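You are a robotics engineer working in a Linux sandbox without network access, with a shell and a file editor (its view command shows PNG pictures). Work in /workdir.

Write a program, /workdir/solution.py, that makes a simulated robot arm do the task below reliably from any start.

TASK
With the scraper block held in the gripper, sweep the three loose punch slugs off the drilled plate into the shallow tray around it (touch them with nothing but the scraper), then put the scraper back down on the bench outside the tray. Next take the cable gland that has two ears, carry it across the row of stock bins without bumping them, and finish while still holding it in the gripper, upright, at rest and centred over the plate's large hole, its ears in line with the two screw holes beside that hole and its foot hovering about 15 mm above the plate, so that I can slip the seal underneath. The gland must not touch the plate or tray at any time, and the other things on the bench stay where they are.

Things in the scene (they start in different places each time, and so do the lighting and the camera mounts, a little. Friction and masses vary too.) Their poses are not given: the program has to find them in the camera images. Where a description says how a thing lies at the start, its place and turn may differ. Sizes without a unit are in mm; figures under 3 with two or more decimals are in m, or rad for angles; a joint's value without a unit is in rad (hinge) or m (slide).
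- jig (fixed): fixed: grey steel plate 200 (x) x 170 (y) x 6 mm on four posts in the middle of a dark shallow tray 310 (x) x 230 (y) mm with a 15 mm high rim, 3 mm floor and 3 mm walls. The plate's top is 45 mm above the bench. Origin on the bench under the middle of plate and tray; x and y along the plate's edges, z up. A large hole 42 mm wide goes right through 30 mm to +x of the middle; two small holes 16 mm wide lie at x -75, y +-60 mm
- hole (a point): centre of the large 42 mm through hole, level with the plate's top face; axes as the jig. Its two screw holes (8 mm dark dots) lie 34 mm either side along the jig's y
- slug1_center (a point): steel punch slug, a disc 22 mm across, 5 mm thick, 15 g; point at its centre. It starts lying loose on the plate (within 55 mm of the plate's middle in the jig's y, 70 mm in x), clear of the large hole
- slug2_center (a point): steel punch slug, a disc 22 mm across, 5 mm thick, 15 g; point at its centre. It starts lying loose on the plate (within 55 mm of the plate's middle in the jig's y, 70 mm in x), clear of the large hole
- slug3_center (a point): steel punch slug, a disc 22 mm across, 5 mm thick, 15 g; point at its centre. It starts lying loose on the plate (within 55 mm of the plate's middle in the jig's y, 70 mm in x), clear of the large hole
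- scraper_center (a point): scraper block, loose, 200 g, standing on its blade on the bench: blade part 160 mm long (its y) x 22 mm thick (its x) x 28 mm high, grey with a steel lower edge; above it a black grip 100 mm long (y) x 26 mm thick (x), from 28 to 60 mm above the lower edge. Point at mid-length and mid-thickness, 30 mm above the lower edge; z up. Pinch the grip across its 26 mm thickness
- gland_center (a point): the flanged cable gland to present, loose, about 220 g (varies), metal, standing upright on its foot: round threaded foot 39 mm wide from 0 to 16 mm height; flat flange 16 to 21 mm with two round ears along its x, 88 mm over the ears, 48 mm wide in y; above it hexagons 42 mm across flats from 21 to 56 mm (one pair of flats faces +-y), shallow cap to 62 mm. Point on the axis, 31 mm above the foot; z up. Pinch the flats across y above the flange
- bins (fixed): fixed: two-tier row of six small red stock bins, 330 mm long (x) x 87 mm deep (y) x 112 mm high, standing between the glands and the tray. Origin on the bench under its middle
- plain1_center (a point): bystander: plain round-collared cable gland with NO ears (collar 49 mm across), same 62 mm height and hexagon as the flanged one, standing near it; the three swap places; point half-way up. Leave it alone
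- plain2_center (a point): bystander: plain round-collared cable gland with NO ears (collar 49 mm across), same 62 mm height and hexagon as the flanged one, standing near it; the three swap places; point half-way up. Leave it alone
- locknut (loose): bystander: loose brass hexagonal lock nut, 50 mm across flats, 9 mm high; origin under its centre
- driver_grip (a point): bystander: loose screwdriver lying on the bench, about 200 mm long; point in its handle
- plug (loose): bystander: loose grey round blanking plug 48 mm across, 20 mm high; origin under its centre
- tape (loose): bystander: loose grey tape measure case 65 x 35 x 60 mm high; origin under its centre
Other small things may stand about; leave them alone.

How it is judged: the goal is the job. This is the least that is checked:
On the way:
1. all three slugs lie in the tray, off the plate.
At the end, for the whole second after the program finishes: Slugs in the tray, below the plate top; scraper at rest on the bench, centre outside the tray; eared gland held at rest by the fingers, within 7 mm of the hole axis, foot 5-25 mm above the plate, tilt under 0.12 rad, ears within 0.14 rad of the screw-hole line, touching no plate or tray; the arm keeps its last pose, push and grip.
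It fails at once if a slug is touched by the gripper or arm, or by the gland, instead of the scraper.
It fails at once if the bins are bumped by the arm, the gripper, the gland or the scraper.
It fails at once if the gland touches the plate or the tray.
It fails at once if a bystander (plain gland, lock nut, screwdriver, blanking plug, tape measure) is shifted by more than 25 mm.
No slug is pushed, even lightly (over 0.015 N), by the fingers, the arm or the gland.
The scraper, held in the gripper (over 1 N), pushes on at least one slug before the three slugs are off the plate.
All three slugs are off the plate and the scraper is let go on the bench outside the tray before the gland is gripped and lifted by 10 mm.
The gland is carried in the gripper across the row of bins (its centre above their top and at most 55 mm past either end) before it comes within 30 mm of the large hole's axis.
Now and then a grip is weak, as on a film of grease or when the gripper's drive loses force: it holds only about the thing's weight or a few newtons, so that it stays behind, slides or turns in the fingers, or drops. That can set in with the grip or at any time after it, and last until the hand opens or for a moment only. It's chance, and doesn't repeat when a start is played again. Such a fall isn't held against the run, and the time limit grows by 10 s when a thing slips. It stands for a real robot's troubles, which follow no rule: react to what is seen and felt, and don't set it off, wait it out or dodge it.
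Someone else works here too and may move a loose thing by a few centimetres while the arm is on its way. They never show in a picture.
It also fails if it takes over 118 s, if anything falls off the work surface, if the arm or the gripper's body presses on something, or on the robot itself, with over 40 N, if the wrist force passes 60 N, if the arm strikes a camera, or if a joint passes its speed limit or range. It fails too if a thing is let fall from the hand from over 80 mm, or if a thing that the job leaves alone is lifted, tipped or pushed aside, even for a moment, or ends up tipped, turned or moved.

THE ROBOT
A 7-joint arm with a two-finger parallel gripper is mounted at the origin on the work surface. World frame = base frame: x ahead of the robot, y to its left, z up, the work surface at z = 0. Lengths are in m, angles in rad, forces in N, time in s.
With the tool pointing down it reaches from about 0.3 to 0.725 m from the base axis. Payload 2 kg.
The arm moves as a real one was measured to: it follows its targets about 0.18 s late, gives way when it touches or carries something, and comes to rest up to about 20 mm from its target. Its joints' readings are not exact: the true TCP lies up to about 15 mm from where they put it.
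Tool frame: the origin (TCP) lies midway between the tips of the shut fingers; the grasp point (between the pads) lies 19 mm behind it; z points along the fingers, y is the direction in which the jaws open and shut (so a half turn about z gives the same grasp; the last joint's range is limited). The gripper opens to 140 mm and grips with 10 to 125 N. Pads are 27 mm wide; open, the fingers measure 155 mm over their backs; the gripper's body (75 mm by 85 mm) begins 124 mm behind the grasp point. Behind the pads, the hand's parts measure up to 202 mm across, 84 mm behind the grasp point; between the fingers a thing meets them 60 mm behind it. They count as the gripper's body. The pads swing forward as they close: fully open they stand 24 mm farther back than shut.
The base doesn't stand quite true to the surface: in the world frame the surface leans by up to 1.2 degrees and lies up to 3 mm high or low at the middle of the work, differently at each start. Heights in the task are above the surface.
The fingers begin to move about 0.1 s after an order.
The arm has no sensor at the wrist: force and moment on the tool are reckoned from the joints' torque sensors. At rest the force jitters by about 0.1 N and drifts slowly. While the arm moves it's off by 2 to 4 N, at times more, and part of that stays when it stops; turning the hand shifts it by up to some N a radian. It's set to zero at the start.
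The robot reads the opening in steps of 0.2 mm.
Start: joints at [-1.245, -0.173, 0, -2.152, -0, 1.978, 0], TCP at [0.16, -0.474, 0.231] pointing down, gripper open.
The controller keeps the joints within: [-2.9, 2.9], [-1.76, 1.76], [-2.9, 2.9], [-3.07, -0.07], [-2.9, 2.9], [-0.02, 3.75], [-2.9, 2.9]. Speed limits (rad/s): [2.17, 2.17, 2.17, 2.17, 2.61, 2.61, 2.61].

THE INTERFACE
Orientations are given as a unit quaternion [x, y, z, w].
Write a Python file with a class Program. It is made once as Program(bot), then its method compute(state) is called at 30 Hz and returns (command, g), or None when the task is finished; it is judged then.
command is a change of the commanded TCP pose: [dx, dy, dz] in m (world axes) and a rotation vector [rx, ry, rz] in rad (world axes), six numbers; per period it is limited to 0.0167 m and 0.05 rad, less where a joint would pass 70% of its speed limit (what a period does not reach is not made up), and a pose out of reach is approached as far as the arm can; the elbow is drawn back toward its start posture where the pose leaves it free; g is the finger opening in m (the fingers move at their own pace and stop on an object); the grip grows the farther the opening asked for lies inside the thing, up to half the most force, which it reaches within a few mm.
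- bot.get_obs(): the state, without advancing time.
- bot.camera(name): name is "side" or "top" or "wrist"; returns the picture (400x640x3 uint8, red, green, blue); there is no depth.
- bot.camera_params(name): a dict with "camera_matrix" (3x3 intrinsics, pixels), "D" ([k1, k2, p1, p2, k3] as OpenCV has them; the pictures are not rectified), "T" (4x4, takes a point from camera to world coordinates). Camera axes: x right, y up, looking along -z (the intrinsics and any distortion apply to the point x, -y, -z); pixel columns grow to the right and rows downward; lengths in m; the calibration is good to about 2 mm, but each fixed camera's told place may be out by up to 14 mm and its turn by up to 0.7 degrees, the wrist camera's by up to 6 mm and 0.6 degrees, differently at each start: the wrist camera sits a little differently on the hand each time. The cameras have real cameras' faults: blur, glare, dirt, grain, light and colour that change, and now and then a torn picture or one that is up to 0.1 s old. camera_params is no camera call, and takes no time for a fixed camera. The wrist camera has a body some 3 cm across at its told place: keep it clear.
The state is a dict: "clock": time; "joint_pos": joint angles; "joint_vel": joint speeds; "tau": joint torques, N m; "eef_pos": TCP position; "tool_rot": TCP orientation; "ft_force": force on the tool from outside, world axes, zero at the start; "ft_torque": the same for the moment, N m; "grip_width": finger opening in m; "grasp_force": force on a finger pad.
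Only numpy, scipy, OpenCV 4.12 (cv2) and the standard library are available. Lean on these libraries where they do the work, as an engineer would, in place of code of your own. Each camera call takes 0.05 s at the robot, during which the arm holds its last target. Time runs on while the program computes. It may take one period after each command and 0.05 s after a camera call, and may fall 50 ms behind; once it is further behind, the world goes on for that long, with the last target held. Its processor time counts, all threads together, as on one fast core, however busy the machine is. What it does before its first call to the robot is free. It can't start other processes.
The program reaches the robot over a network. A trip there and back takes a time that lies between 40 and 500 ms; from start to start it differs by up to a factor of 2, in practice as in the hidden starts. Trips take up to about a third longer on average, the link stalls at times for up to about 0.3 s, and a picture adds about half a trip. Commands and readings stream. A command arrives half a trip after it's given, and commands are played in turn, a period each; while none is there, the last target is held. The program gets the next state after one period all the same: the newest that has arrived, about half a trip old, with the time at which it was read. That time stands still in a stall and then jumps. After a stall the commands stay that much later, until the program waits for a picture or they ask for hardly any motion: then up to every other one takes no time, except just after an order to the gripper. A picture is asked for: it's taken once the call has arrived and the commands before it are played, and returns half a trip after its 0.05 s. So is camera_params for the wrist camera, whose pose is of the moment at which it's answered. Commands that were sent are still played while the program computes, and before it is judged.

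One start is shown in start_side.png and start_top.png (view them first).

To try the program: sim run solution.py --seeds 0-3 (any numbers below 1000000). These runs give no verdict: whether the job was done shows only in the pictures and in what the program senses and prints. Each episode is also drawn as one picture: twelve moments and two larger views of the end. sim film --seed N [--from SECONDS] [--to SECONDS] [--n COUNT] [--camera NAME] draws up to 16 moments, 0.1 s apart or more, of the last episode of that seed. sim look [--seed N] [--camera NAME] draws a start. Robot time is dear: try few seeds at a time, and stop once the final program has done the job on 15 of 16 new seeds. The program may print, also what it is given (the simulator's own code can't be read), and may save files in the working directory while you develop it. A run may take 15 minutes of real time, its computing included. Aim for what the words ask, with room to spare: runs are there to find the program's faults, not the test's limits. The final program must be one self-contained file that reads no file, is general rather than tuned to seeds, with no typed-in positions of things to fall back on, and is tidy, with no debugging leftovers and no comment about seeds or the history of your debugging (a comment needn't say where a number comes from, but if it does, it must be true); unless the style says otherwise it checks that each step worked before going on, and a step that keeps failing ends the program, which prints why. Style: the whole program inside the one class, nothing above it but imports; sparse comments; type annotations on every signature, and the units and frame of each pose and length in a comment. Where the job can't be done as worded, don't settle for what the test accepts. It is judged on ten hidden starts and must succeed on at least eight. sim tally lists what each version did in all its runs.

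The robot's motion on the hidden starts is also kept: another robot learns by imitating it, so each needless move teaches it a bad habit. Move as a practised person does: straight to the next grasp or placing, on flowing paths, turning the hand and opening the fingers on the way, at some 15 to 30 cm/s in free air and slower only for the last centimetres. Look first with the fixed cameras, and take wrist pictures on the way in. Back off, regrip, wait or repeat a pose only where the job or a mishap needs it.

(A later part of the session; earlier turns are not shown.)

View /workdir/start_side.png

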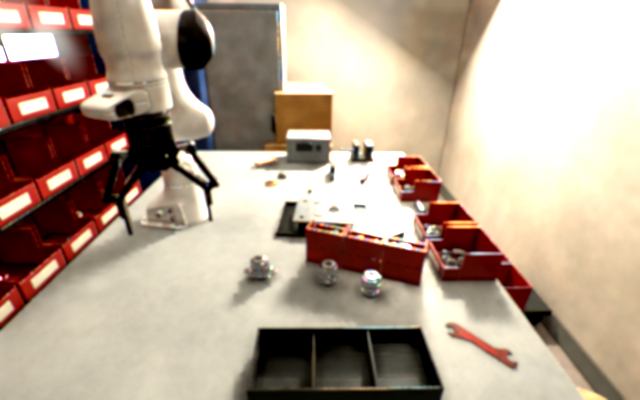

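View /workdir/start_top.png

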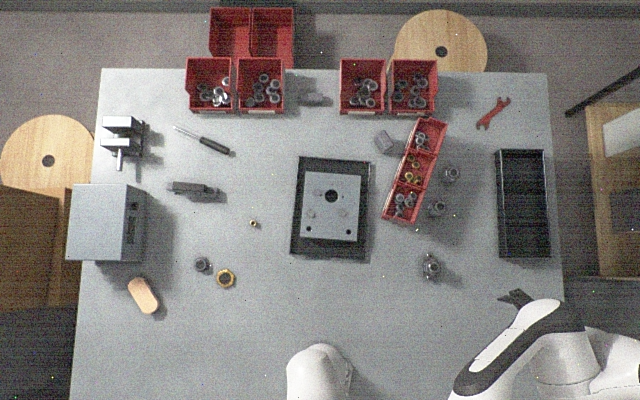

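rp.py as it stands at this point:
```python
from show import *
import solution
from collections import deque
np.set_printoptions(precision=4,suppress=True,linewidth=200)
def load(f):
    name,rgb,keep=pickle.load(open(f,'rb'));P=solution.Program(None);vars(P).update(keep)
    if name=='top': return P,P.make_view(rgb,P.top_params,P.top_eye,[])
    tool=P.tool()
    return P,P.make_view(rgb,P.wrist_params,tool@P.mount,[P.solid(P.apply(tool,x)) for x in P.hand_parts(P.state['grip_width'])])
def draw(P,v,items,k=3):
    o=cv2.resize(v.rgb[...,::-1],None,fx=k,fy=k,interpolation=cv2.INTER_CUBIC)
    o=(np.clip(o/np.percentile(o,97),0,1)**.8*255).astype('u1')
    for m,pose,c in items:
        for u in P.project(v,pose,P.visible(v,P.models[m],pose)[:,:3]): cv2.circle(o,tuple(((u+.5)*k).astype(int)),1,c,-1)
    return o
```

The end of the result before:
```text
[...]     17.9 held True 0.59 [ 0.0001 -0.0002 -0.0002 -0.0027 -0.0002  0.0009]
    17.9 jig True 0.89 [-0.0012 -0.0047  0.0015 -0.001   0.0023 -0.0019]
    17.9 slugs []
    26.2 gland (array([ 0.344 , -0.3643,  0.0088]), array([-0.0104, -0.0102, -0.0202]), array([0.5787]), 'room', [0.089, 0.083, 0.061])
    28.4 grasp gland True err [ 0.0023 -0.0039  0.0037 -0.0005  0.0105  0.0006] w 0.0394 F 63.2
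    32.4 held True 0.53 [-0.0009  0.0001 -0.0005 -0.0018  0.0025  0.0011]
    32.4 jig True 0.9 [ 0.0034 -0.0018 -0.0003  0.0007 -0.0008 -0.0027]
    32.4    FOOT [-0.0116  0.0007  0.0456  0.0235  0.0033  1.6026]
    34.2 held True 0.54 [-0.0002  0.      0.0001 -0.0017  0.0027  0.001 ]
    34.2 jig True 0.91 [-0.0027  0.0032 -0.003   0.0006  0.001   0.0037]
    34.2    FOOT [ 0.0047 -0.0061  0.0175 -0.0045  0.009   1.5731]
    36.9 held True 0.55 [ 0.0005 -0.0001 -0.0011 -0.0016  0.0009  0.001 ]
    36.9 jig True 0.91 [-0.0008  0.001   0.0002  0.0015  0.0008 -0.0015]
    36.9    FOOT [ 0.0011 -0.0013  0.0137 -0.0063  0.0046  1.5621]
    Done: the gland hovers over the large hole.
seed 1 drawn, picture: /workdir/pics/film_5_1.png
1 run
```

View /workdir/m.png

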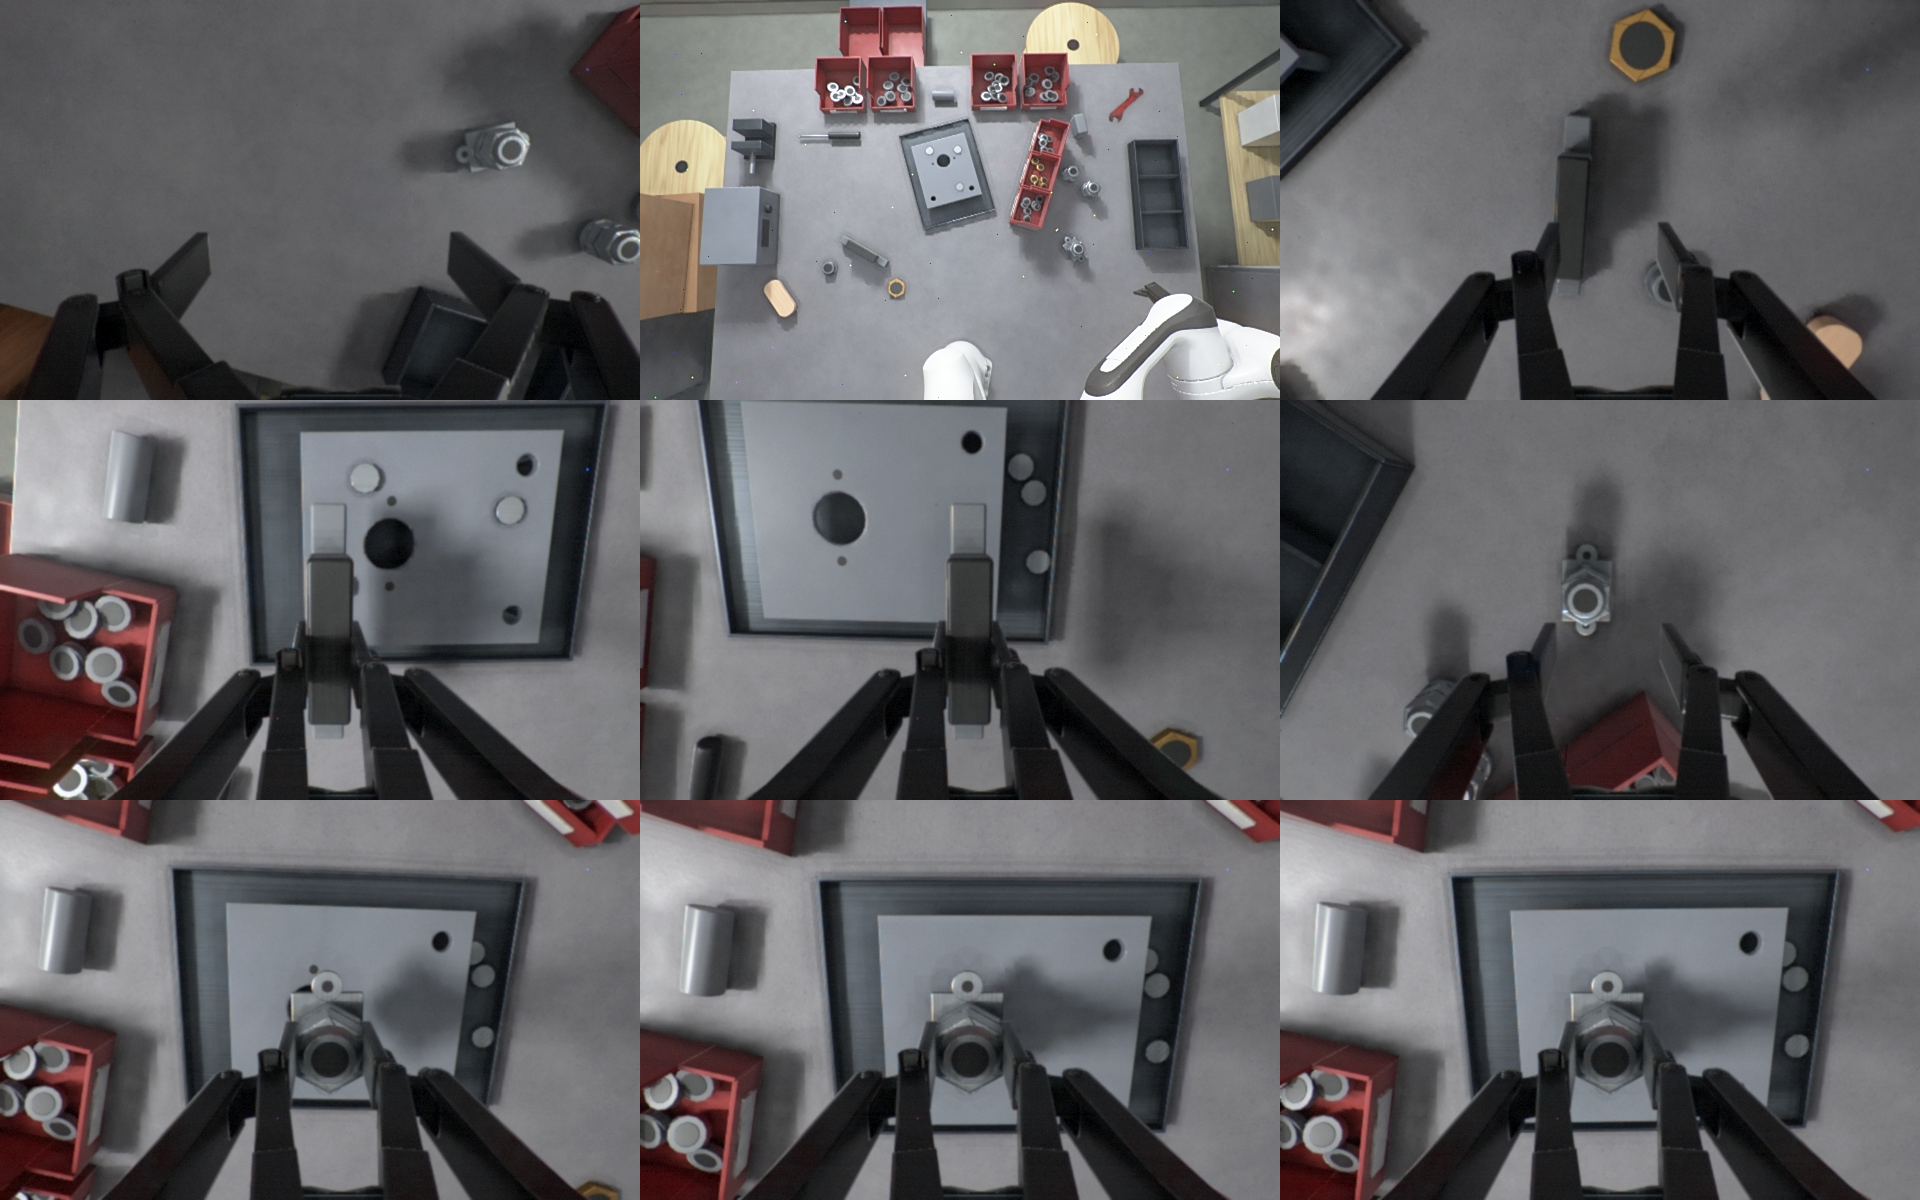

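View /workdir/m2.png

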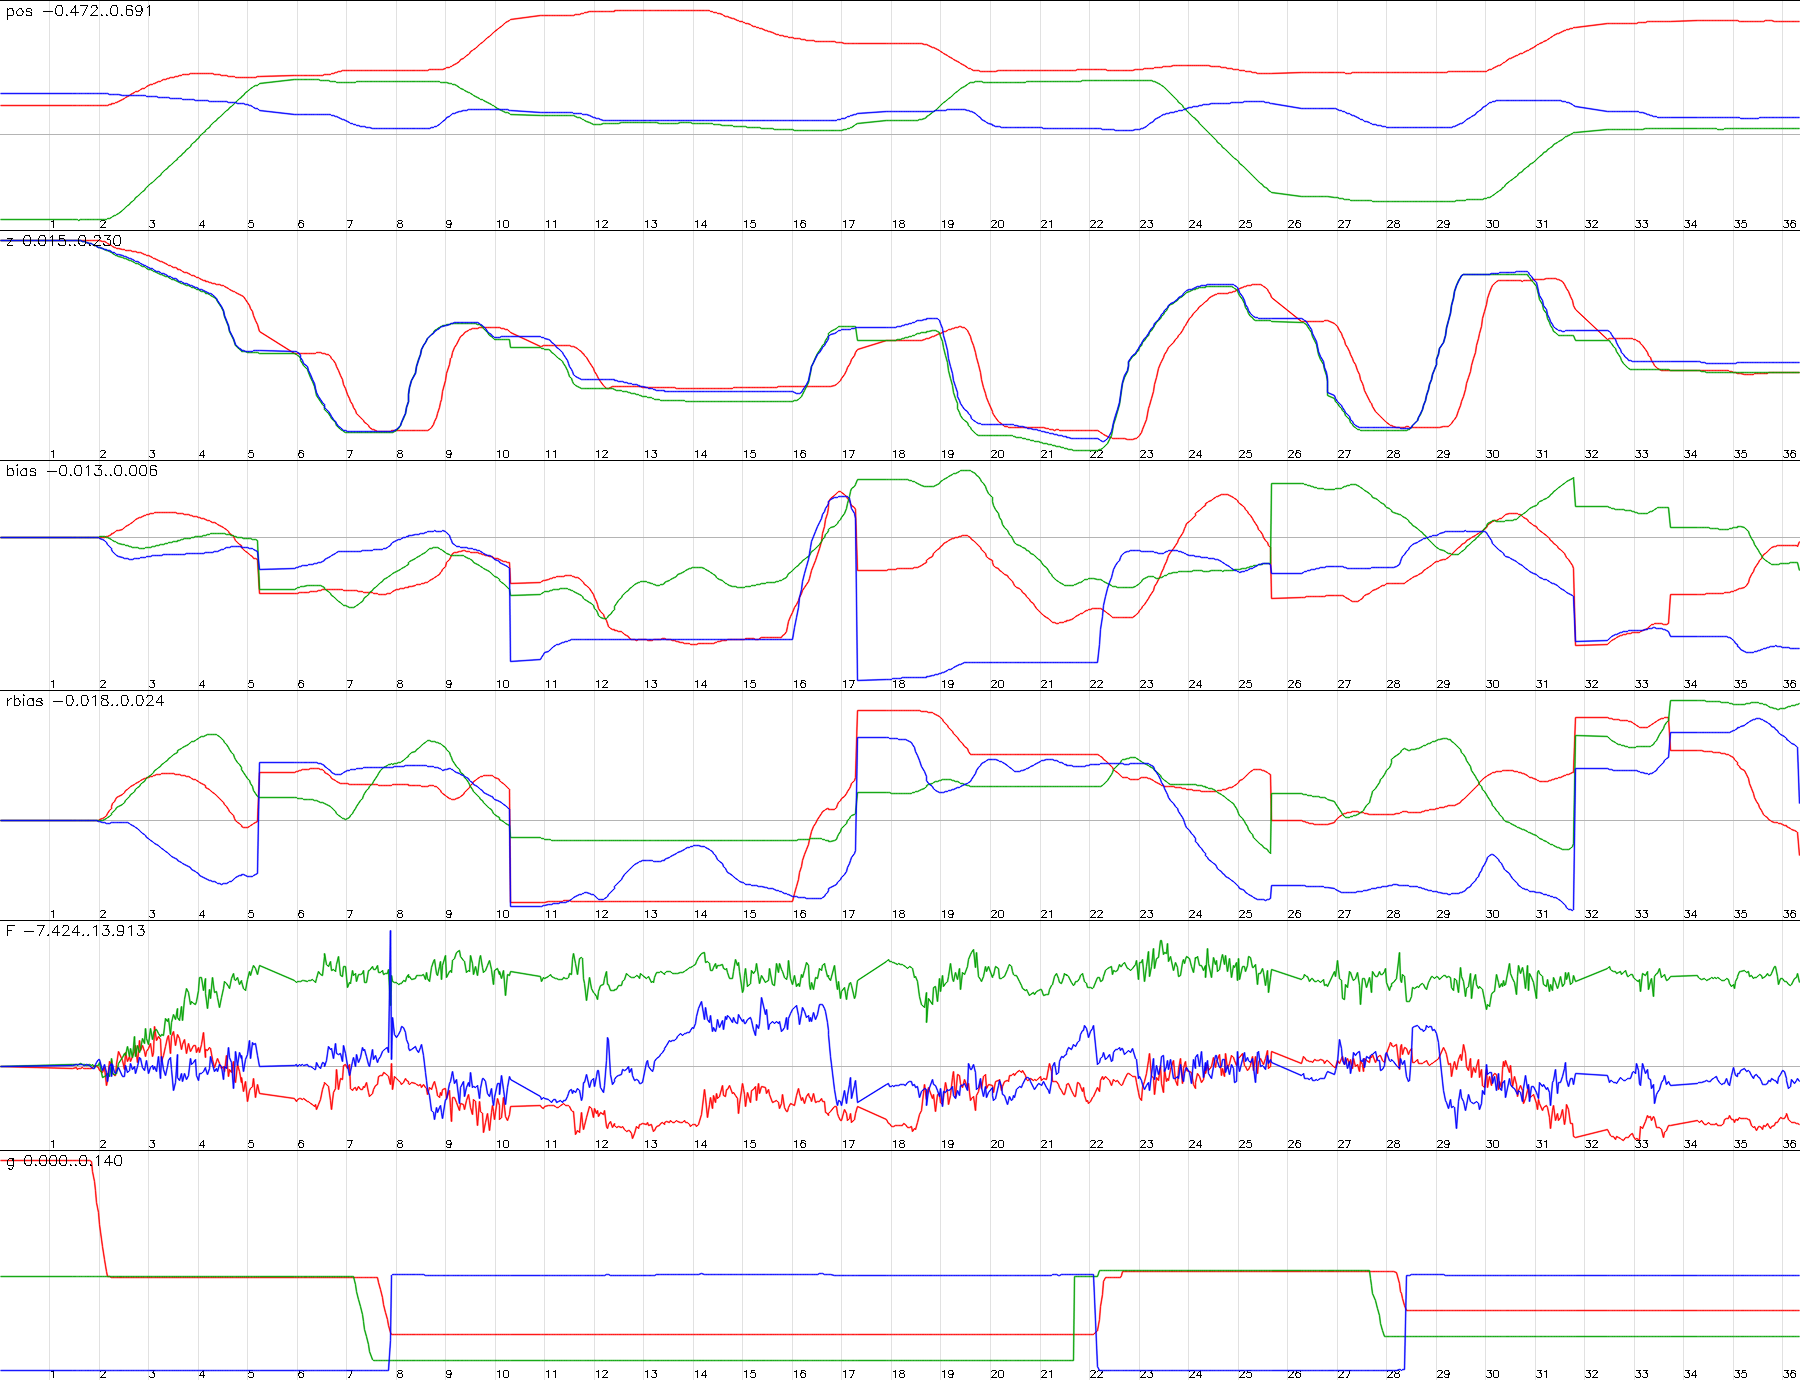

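View /workdir/pics/film_5_1.png

```bash
cd /workdir; python3 -c "
from rp import *
L=log(rundir(1))
for l in L[::2]:
    s=l[0]
    if 26<s['clock']<28.6 or 31<s['clock']:print('%.2f'%s['clock'],((s['eef_pos']-l[1][:3])*1e3).round(1),(s['eef_pos']*1e3).round(1),(l[2][:3]*1e3).round(1),s['joint_pos'].round(3))
"
```

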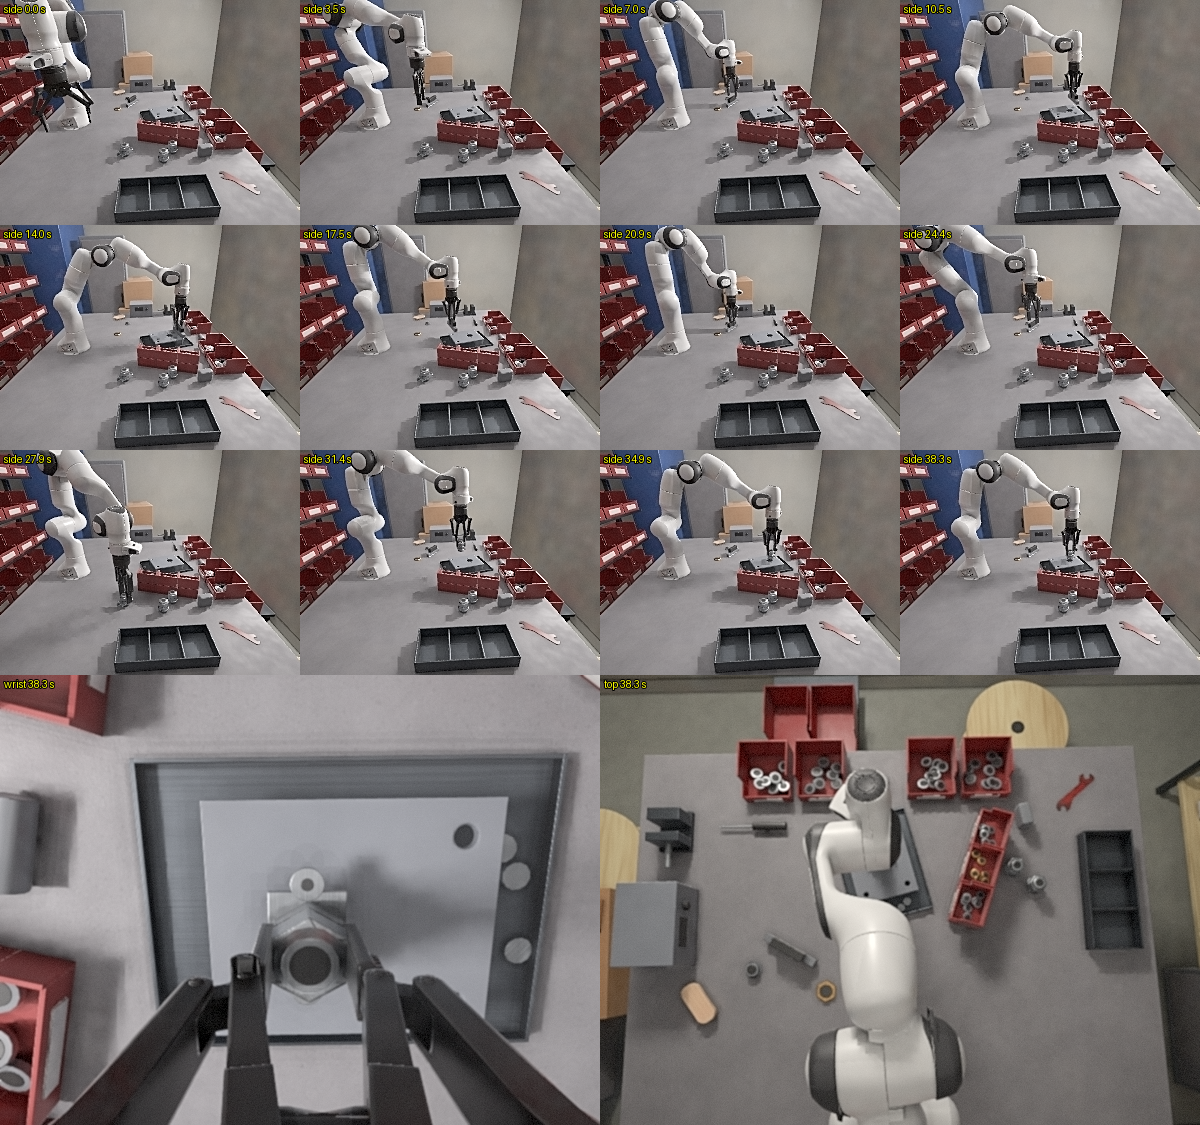

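```text
26.28 [0.2 0.1 0.6] [ 342.5 -342.8  146.3] [ 347.9 -347.9  149. ] [-0.28  -0.156 -0.487 -2.339 -0.108  2.196 -1.289]
26.34 [0.2 1.1 2.3] [ 342.6 -343.   146.5] [ 348.  -349.1  147.5] [-0.282 -0.156 -0.485 -2.338 -0.108  2.196 -1.289]
26.40 [-0.   4.   5.9] [ 342.6 -343.2  146.6] [ 348.2 -352.1  143.8] [-0.283 -0.156 -0.485 -2.338 -0.108  2.196 -1.289]
26.48 [-0.5  8.9 11.7] [ 342.5 -343.3  146.6] [ 348.6 -357.   138. ] [-0.283 -0.156 -0.484 -2.338 -0.108  2.196 -1.289]
26.54 [-1.1 14.6 19.3] [ 342.4 -343.3  146.6] [ 349.  -362.6  130.3] [-0.283 -0.156 -0.484 -2.338 -0.108  2.196 -1.29 ]
26.61 [-1.4 18.7 28.7] [ 342.4 -343.3  146.6] [ 349.3 -366.6  120.8] [-0.283 -0.156 -0.484 -2.338 -0.108  2.196 -1.29 ]
26.66 [-1.5 20.7 38.9] [ 342.4 -343.3  146.7] [ 349.5 -368.6  110.6] [-0.284 -0.156 -0.483 -2.338 -0.108  2.196 -1.29 ]
26.75 [-1.5 21.1 50.1] [ 342.5 -343.2  146.8] [ 349.5 -368.9   99.5] [-0.29  -0.156 -0.478 -2.338 -0.106  2.196 -1.291]
26.80 [-1.5 21.1 61.5] [ 342.5 -343.2  146.8] [ 349.5 -368.8   88.1] [-0.295 -0.155 -0.473 -2.338 -0.104  2.197 -1.292]
26.80 [-1.5 21.1 71.8] [ 342.5 -343.2  146.8] [ 349.5 -368.8   77.8] [-0.295 -0.155 -0.473 -2.338 -0.104  2.197 -1.292]
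26.95 [-1.5 19.2 76.3] [ 342.5 -345.1  143.8] [ 349.5 -368.8   70.2] [-0.317 -0.146 -0.46  -2.338 -0.087  2.205 -1.307]
27.00 [-1.2 16.9 79. ] [ 342.8 -347.5  141. ] [ 349.5 -368.9   64.7] [-0.327 -0.137 -0.457 -2.338 -0.076  2.215 -1.316]
27.08 [-0.9 11.5 76.3] [ 343.1 -352.8  133.5] [ 349.5 -368.9   60. ] [-0.344 -0.114 -0.453 -2.338 -0.056  2.238 -1.336]
27.14 [-1.5  7.6 74.2] [ 342.6 -356.7  126.7] [ 349.6 -369.1   55.4] [-0.355 -0.096 -0.45  -2.338 -0.045  2.254 -1.348]
27.21 [-2.7  4.3 71.3] [ 341.3 -360.   119.2] [ 349.7 -369.2   50.8] [-0.364 -0.075 -0.448 -2.337 -0.036  2.269 -1.357]
27.27 [-2.6  2.2 68.9] [ 341.4 -362.1  112.2] [ 349.9 -369.3   46.1] [-0.372 -0.056 -0.443 -2.337 -0.028  2.284 -1.364]
27.33 [-1.4  0.6 66.9] [ 342.6 -363.7  105.8] [ 350.  -369.3   41.8] [-0.379 -0.039 -0.437 -2.337 -0.019  2.3   -1.37 ]
27.41 [ 0.6 -0.9 60.4] [ 344.6 -365.3   96.4] [ 350.  -369.2   38.9] [-0.388 -0.015 -0.427 -2.338 -0.006  2.323 -1.378]
27.48 [ 1.9 -1.8 52.2] [ 345.9 -366.1   87.1] [ 349.8 -369.    37.9] [-0.397  0.007 -0.416 -2.341  0.004  2.346 -1.385]
27.52 [ 2.3 -2.1 45.2] [ 346.3 -366.5   80.1] [ 349.6 -368.8   37.7] [-0.404  0.023 -0.409 -2.343  0.01   2.361 -1.388]
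27.59 [ 2.1 -2.4 36.6] [ 346.1 -366.7   71.5] [ 349.4 -368.6   37.7] [-0.414  0.042 -0.398 -2.346  0.016  2.379 -1.392]
27.67 [ 1.8 -2.6 28.7] [ 345.8 -366.9   63.5] [ 349.2 -368.3   37.7] [-0.424  0.06  -0.387 -2.349  0.02   2.396 -1.394]
27.72 [ 1.8 -2.7 24.4] [ 345.8 -367.    59.2] [ 349.  -368.1   37.7] [-0.431  0.07  -0.379 -2.35   0.023  2.405 -1.396]
27.82 [ 2.  -3.  17.6] [ 346.  -367.3   52.4] [ 348.8 -367.8   37.7] [-0.445  0.085 -0.365 -2.352  0.029  2.421 -1.399]
27.88 [ 2.3 -3.2 13.7] [ 346.3 -367.5   48.5] [ 348.7 -367.6   37.6] [-0.454  0.093 -0.355 -2.354  0.033  2.431 -1.402]
27.95 [ 2.3 -3.4 10.1] [ 346.3 -367.7   44.9] [ 348.5 -367.4   37.6] [-0.463  0.101 -0.346 -2.355  0.036  2.44  -1.405]
28.00 [ 2.2 -3.4  7.7] [ 346.2 -367.7   42.6] [ 348.4 -367.1   37.6] [-0.469  0.106 -0.339 -2.356  0.038  2.446 -1.406]
28.08 [ 1.8 -3.4  4.8] [ 345.8 -367.7   39.7] [ 348.3 -366.9   37.6] [-0.48   0.111 -0.329 -2.358  0.038  2.452 -1.406]
28.10 [ 1.7 -3.4  4.5] [ 345.7 -367.7   39.3] [ 348.3 -366.7   37.6] [-0.482  0.112 -0.327 -2.358  0.038  2.453 -1.406]
28.20 [ 1.5 -3.2  3.3] [ 345.5 -367.6   38.1] [ 348.4 -366.6   37.5] [-0.494  0.113 -0.315 -2.359  0.038  2.456 -1.406]
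28.28 [ 1.6 -3.3  3. ] [ 345.6 -367.6   37.9] [ 348.4 -366.4   37.1] [-0.503  0.113 -0.306 -2.36   0.038  2.457 -1.407]
28.32 [ 1.5 -3.2  2.9] [ 345.6 -367.6   37.7] [ 348.3 -366.3   36.6] [-0.507  0.113 -0.303 -2.36   0.038  2.458 -1.407]
28.41 [ 2.3 -3.9  3.5] [ 346.3 -368.3   38.5] [ 348.2 -366.    36.3] [-0.517  0.112 -0.294 -2.36   0.039  2.46  -1.407]
28.46 [ 2.  -3.9  2. ] [ 346.1 -368.2   38.1] [ 348.  -365.7   37. ] [-0.523  0.112 -0.288 -2.361  0.039  2.461 -1.408]
28.52 [ 2.1 -3.8 -1.3] [ 346.1 -368.1   38. ] [ 347.8 -365.5   39.9] [-0.53   0.112 -0.282 -2.362  0.039  2.462 -1.408]
31.02 [-100.3 -127.6    6.9] [ 493.  -137.8  189.3] [592.3 -13.2 185.9] [-0.381 -0.121  0.11  -2.207  0.007  2.102 -1.623]
31.06 [-101.3 -128.5   15.6] [ 499.4 -128.2  189.5] [600.   -2.9 177.5] [-0.369 -0.11   0.118 -2.194  0.007  2.1   -1.636]
31.14 [ -94.7 -118.    25.7] [ 512.3 -108.8  189.7] [606.5   5.8 167.8] [-0.344 -0.085  0.135 -2.165  0.007  2.095 -1.663]
31.22 [ -88.4 -108.    35.8] [524.  -91.1 189.9] [612.2  13.2 158.1] [-0.322 -0.061  0.149 -2.136  0.007  2.089 -1.688]
31.28 [-82.8 -99.2  44.4] [534.3 -75.7 190. ] [617.2  19.6 149.8] [-0.303 -0.037  0.161 -2.108  0.006  2.084 -1.71 ]
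31.34 [-77.6 -91.5  51.2] [543.1 -62.8 190.2] [621.1  24.5 143.3] [-0.286 -0.015  0.17  -2.082  0.003  2.078 -1.729]
31.42 [-69.  -79.2  55.3] [554.  -47.3 190. ] [623.7  27.6 139.1] [-0.266  0.014  0.181 -2.047 -0.003  2.071 -1.749]
31.48 [-62.  -69.7  56.8] [562.2 -36.  189.2] [625.2  29.  137.1] [-0.25   0.037  0.188 -2.021 -0.008  2.068 -1.761]
31.54 [-53.4 -58.3  55.2] [571.2 -24.  186.9] [626.   29.4 136.5] [-0.233  0.064  0.195 -1.994 -0.014  2.067 -1.77 ]
31.62 [-45.  -46.   50.4] [579.7 -11.6 181.9] [626.4  29.3 136.6] [-0.214  0.096  0.2   -1.966 -0.022  2.067 -1.773]
31.67 [-40.5 -38.4  45.5] [584.2  -4.  177.1] [626.8  29.1 136.8] [-0.202  0.118  0.202 -1.949 -0.027  2.067 -1.773]
31.74 [-35.  -28.2  36.2] [589.7   6.2 167.8] [627.4  28.8 137. ] [-0.184  0.152  0.203 -1.928 -0.033  2.069 -1.773]
31.81 [-22.8 -17.8  30.8] [594.8  13.9 158.2] [627.7  28.8 137.1] [-0.171  0.182  0.203 -1.912 -0.038  2.077 -1.773]
32.49 [ 0.9 -0.6  2.1] [618.8  31.1 128.5] [627.8  29.  135.9] [-0.118  0.288  0.18  -1.843 -0.051  2.109 -1.759]
32.54 [-0.  -0.9  5.2] [618.9  31.1 128.6] [628.6  29.3 132.7] [-0.117  0.288  0.179 -1.842 -0.051  2.109 -1.759]
32.62 [-1.9 -1.2 10.3] [618.9  31.2 128.6] [630.2  29.7 127.5] [-0.117  0.288  0.179 -1.842 -0.051  2.109 -1.759]
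32.68 [-4.1 -1.6 16.4] [618.9  31.2 128.6] [632.3  30.2 121.2] [-0.117  0.288  0.179 -1.842 -0.051  2.109 -1.759]
32.75 [-6.3 -2.  22.5] [618.9  31.3 128.6] [634.4  30.7 114.9] [-0.116  0.288  0.179 -1.842 -0.051  2.109 -1.759]
32.82 [-8.1 -2.3 27.7] [618.9  31.3 128.6] [636.1  31.1 109.7] [-0.116  0.288  0.179 -1.842 -0.051  2.109 -1.759]
32.89 [-9.2 -2.7 30.6] [618.9  31.2 128.5] [637.1  31.3 106.7] [-0.115  0.288  0.177 -1.842 -0.051  2.109 -1.759]
32.96 [-9.6 -3.  31.5] [618.9  30.9 128.4] [637.4  31.5 105.7] [-0.112  0.288  0.174 -1.842 -0.051  2.109 -1.759]
33.02 [-9.8 -3.2 30.9] [618.7  30.8 127.7] [637.4  31.6 105.6] [-0.108  0.289  0.17  -1.842 -0.051  2.109 -1.759]
33.08 [-9.2 -3.1 29.3] [619.2  30.9 126.2] [637.4  31.7 105.6] [-0.103  0.292  0.166 -1.842 -0.051  2.112 -1.757]
33.13 [-8.  -2.7 27.1] [620.5  31.3 123.9] [637.3  31.7 105.6] [-0.099  0.296  0.162 -1.842 -0.051  2.119 -1.753]
33.23 [-4.6 -1.4 20.6] [623.9  32.5 117.4] [637.1  31.7 105.5] [-0.09   0.309  0.154 -1.842 -0.052  2.136 -1.744]
33.29 [-2.2 -0.4 14.5] [626.3  33.5 111.4] [636.9  31.6 105.4] [-0.084  0.32   0.149 -1.842 -0.052  2.15  -1.737]
33.35 [-0.7  0.3  9.3] [627.8  34.2 106.1] [636.7  31.5 105.3] [-0.079  0.33   0.144 -1.842 -0.053  2.161 -1.732]
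33.42 [0.2 0.9 4.3] [628.7  34.8 101.1] [636.6  31.3 105.3] [-0.074  0.339  0.14  -1.842 -0.053  2.17  -1.729]
33.48 [0.5 1.1 1.4] [629.   35.   98.2] [636.6  31.2 105.4] [-0.071  0.344  0.137 -1.842 -0.053  2.174 -1.728]
33.56 [ 0.6  0.9 -0.4] [629.1  34.8  96.5] [636.6  31.1 105.4] [-0.068  0.347  0.134 -1.842 -0.053  2.176 -1.727]
33.62 [ 0.7  0.5 -0.4] [629.2  34.4  96.4] [636.6  31.1 105.5] [-0.065  0.347  0.131 -1.842 -0.053  2.177 -1.727]
33.69 [ 0.9  0.1 -0.5] [629.4  34.   96.4] [636.6  31.2 105.6] [-0.062  0.347  0.128 -1.842 -0.053  2.177 -1.727]
34.28 [ 0.4 -0.2  0.1] [631.3  32.1  96.3] [636.3  31.4 105.5] [-0.04   0.347  0.103 -1.842 -0.053  2.183 -1.727]
34.32 [ 1.8 -1.3  0.7] [631.4  32.1  96.3] [634.9  32.4 104.9] [-0.039  0.347  0.103 -1.842 -0.053  2.183 -1.727]
34.42 [ 4.1 -3.   1.7] [631.4  32.   96.3] [632.6  34.1 104. ] [-0.039  0.347  0.102 -1.842 -0.053  2.183 -1.727]
34.50 [ 5.7 -4.2  2.4] [631.4  32.   96.3] [631.   35.3 103.3] [-0.039  0.347  0.102 -1.842 -0.053  2.183 -1.727]
34.57 [ 6.2 -4.6  2.6] [631.4  31.9  96.3] [630.5  35.7 103.1] [-0.039  0.347  0.102 -1.842 -0.053  2.183 -1.727]
34.62 [ 6.2 -4.7  2.6] [631.4  31.9  96.3] [630.5  35.7 103.1] [-0.039  0.347  0.102 -1.842 -0.053  2.183 -1.727]
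34.68 [ 6.2 -4.7  2.6] [631.4  31.8  96.3] [630.4  35.8 103.1] [-0.039  0.347  0.102 -1.842 -0.053  2.183 -1.727]
34.77 [ 6.2 -4.8  2.5] [631.4  31.8  96.3] [630.4  35.8 103.1] [-0.037  0.347  0.101 -1.842 -0.053  2.183 -1.727]
34.83 [ 6.3 -4.7  2.5] [631.5  31.9  96.3] [630.4  35.8 103.1] [-0.036  0.347  0.1   -1.842 -0.053  2.184 -1.727]
34.89 [ 6.3 -4.3  2.1] [631.5  32.3  95.9] [630.4  35.8 103.1] [-0.035  0.347  0.099 -1.844 -0.053  2.185 -1.727]
34.97 [ 5.9 -3.6  1.1] [631.1  33.   94.9] [630.3  35.7 103.3] [-0.032  0.347  0.097 -1.846 -0.053  2.189 -1.726]
35.02 [ 5.5 -3.1  0.3] [630.7  33.4  94.1] [630.2  35.6 103.5] [-0.031  0.347  0.096 -1.849 -0.053  2.191 -1.725]
35.08 [ 5.  -2.8 -0.5] [630.2  33.8  93.3] [630.1  35.6 103.8] [-0.028  0.347  0.095 -1.851 -0.053  2.192 -1.725]
35.12 [ 4.7 -2.7 -0.9] [629.9  33.9  92.9] [630.   35.6 104.1] [-0.027  0.347  0.094 -1.852 -0.053  2.193 -1.725]
35.23 [ 4.4 -2.8 -1.4] [629.6  33.8  92.4] [629.9  35.6 104.4] [-0.023  0.347  0.09  -1.853 -0.053  2.194 -1.725]
35.30 [ 4.5 -3.  -1.4] [629.7  33.5  92.4] [629.4  36.  104.6] [-0.022  0.347  0.088 -1.853 -0.053  2.194 -1.725]
35.37 [ 4.5 -3.4 -1.3] [629.7  33.2  92.5] [628.7  36.6 104.6] [-0.02   0.347  0.086 -1.853 -0.053  2.194 -1.725]
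35.43 [ 4.6 -3.7 -1.2] [629.8  32.8  92.6] [628.1  37.2 104.5] [-0.018  0.347  0.084 -1.853 -0.053  2.194 -1.725]
35.50 [ 4.6 -3.9 -1.1] [629.8  32.6  92.7] [627.6  37.8 104.4] [-0.017  0.346  0.082 -1.853 -0.052  2.194 -1.725]
35.56 [ 4.7 -4.1 -0.9] [629.9  32.5  92.9] [627.2  38.2 104.3] [-0.016  0.346  0.081 -1.853 -0.051  2.194 -1.725]
35.62 [ 4.8 -4.1 -0.6] [630.   32.4  93.2] [626.9  38.6 104.2] [-0.015  0.345  0.079 -1.853 -0.05   2.194 -1.725]
35.68 [ 4.9 -4.1 -0.3] [630.1  32.4  93.4] [626.5  38.8 104.1] [-0.014  0.345  0.078 -1.853 -0.049  2.194 -1.725]
35.74 [ 4.9 -4.  -0.1] [630.1  32.5  93.7] [626.3  39.  104. ] [-0.013  0.344  0.076 -1.853 -0.048  2.194 -1.725]
35.83 [ 4.6 -3.7  0.2] [629.8  32.9  94. ] [626.1  39.1 104. ] [-0.011  0.343  0.075 -1.854 -0.045  2.194 -1.725]
35.88 [ 4.2 -3.3  0.3] [629.4  33.2  94. ] [626.   39.1 104. ] [-0.011  0.342  0.074 -1.855 -0.043  2.194 -1.725]
35.95 [ 3.5 -2.8  0.3] [628.7  33.7  94.1] [626.  39. 104.] [-0.009  0.341  0.073 -1.857 -0.041  2.194 -1.725]
36.03 [ 2.7 -2.1  0.3] [627.9  34.4  94. ] [626.   39.  104.1] [-0.008  0.339  0.072 -1.86  -0.038  2.194 -1.725]
36.08 [ 2.3 -1.8  0.2] [627.5  34.8  94. ] [626.   39.  104.1] [-0.007  0.338  0.071 -1.861 -0.037  2.195 -1.725]
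36.15 [ 1.7 -1.3  0.1] [626.9  35.3  93.9] [626.   38.9 104.2] [-0.006  0.337  0.07  -1.863 -0.035  2.196 -1.725]
36.23 [ 1.2 -0.8  0. ] [626.4  35.7  93.8] [626.   38.9 104.2] [-0.004  0.336  0.069 -1.865 -0.034  2.196 -1.725]
36.29 [ 0.9 -0.6 -0.1] [626.1  35.9  93.7] [626.   38.9 104.2] [-0.003  0.335  0.068 -1.866 -0.033  2.196 -1.725]
```

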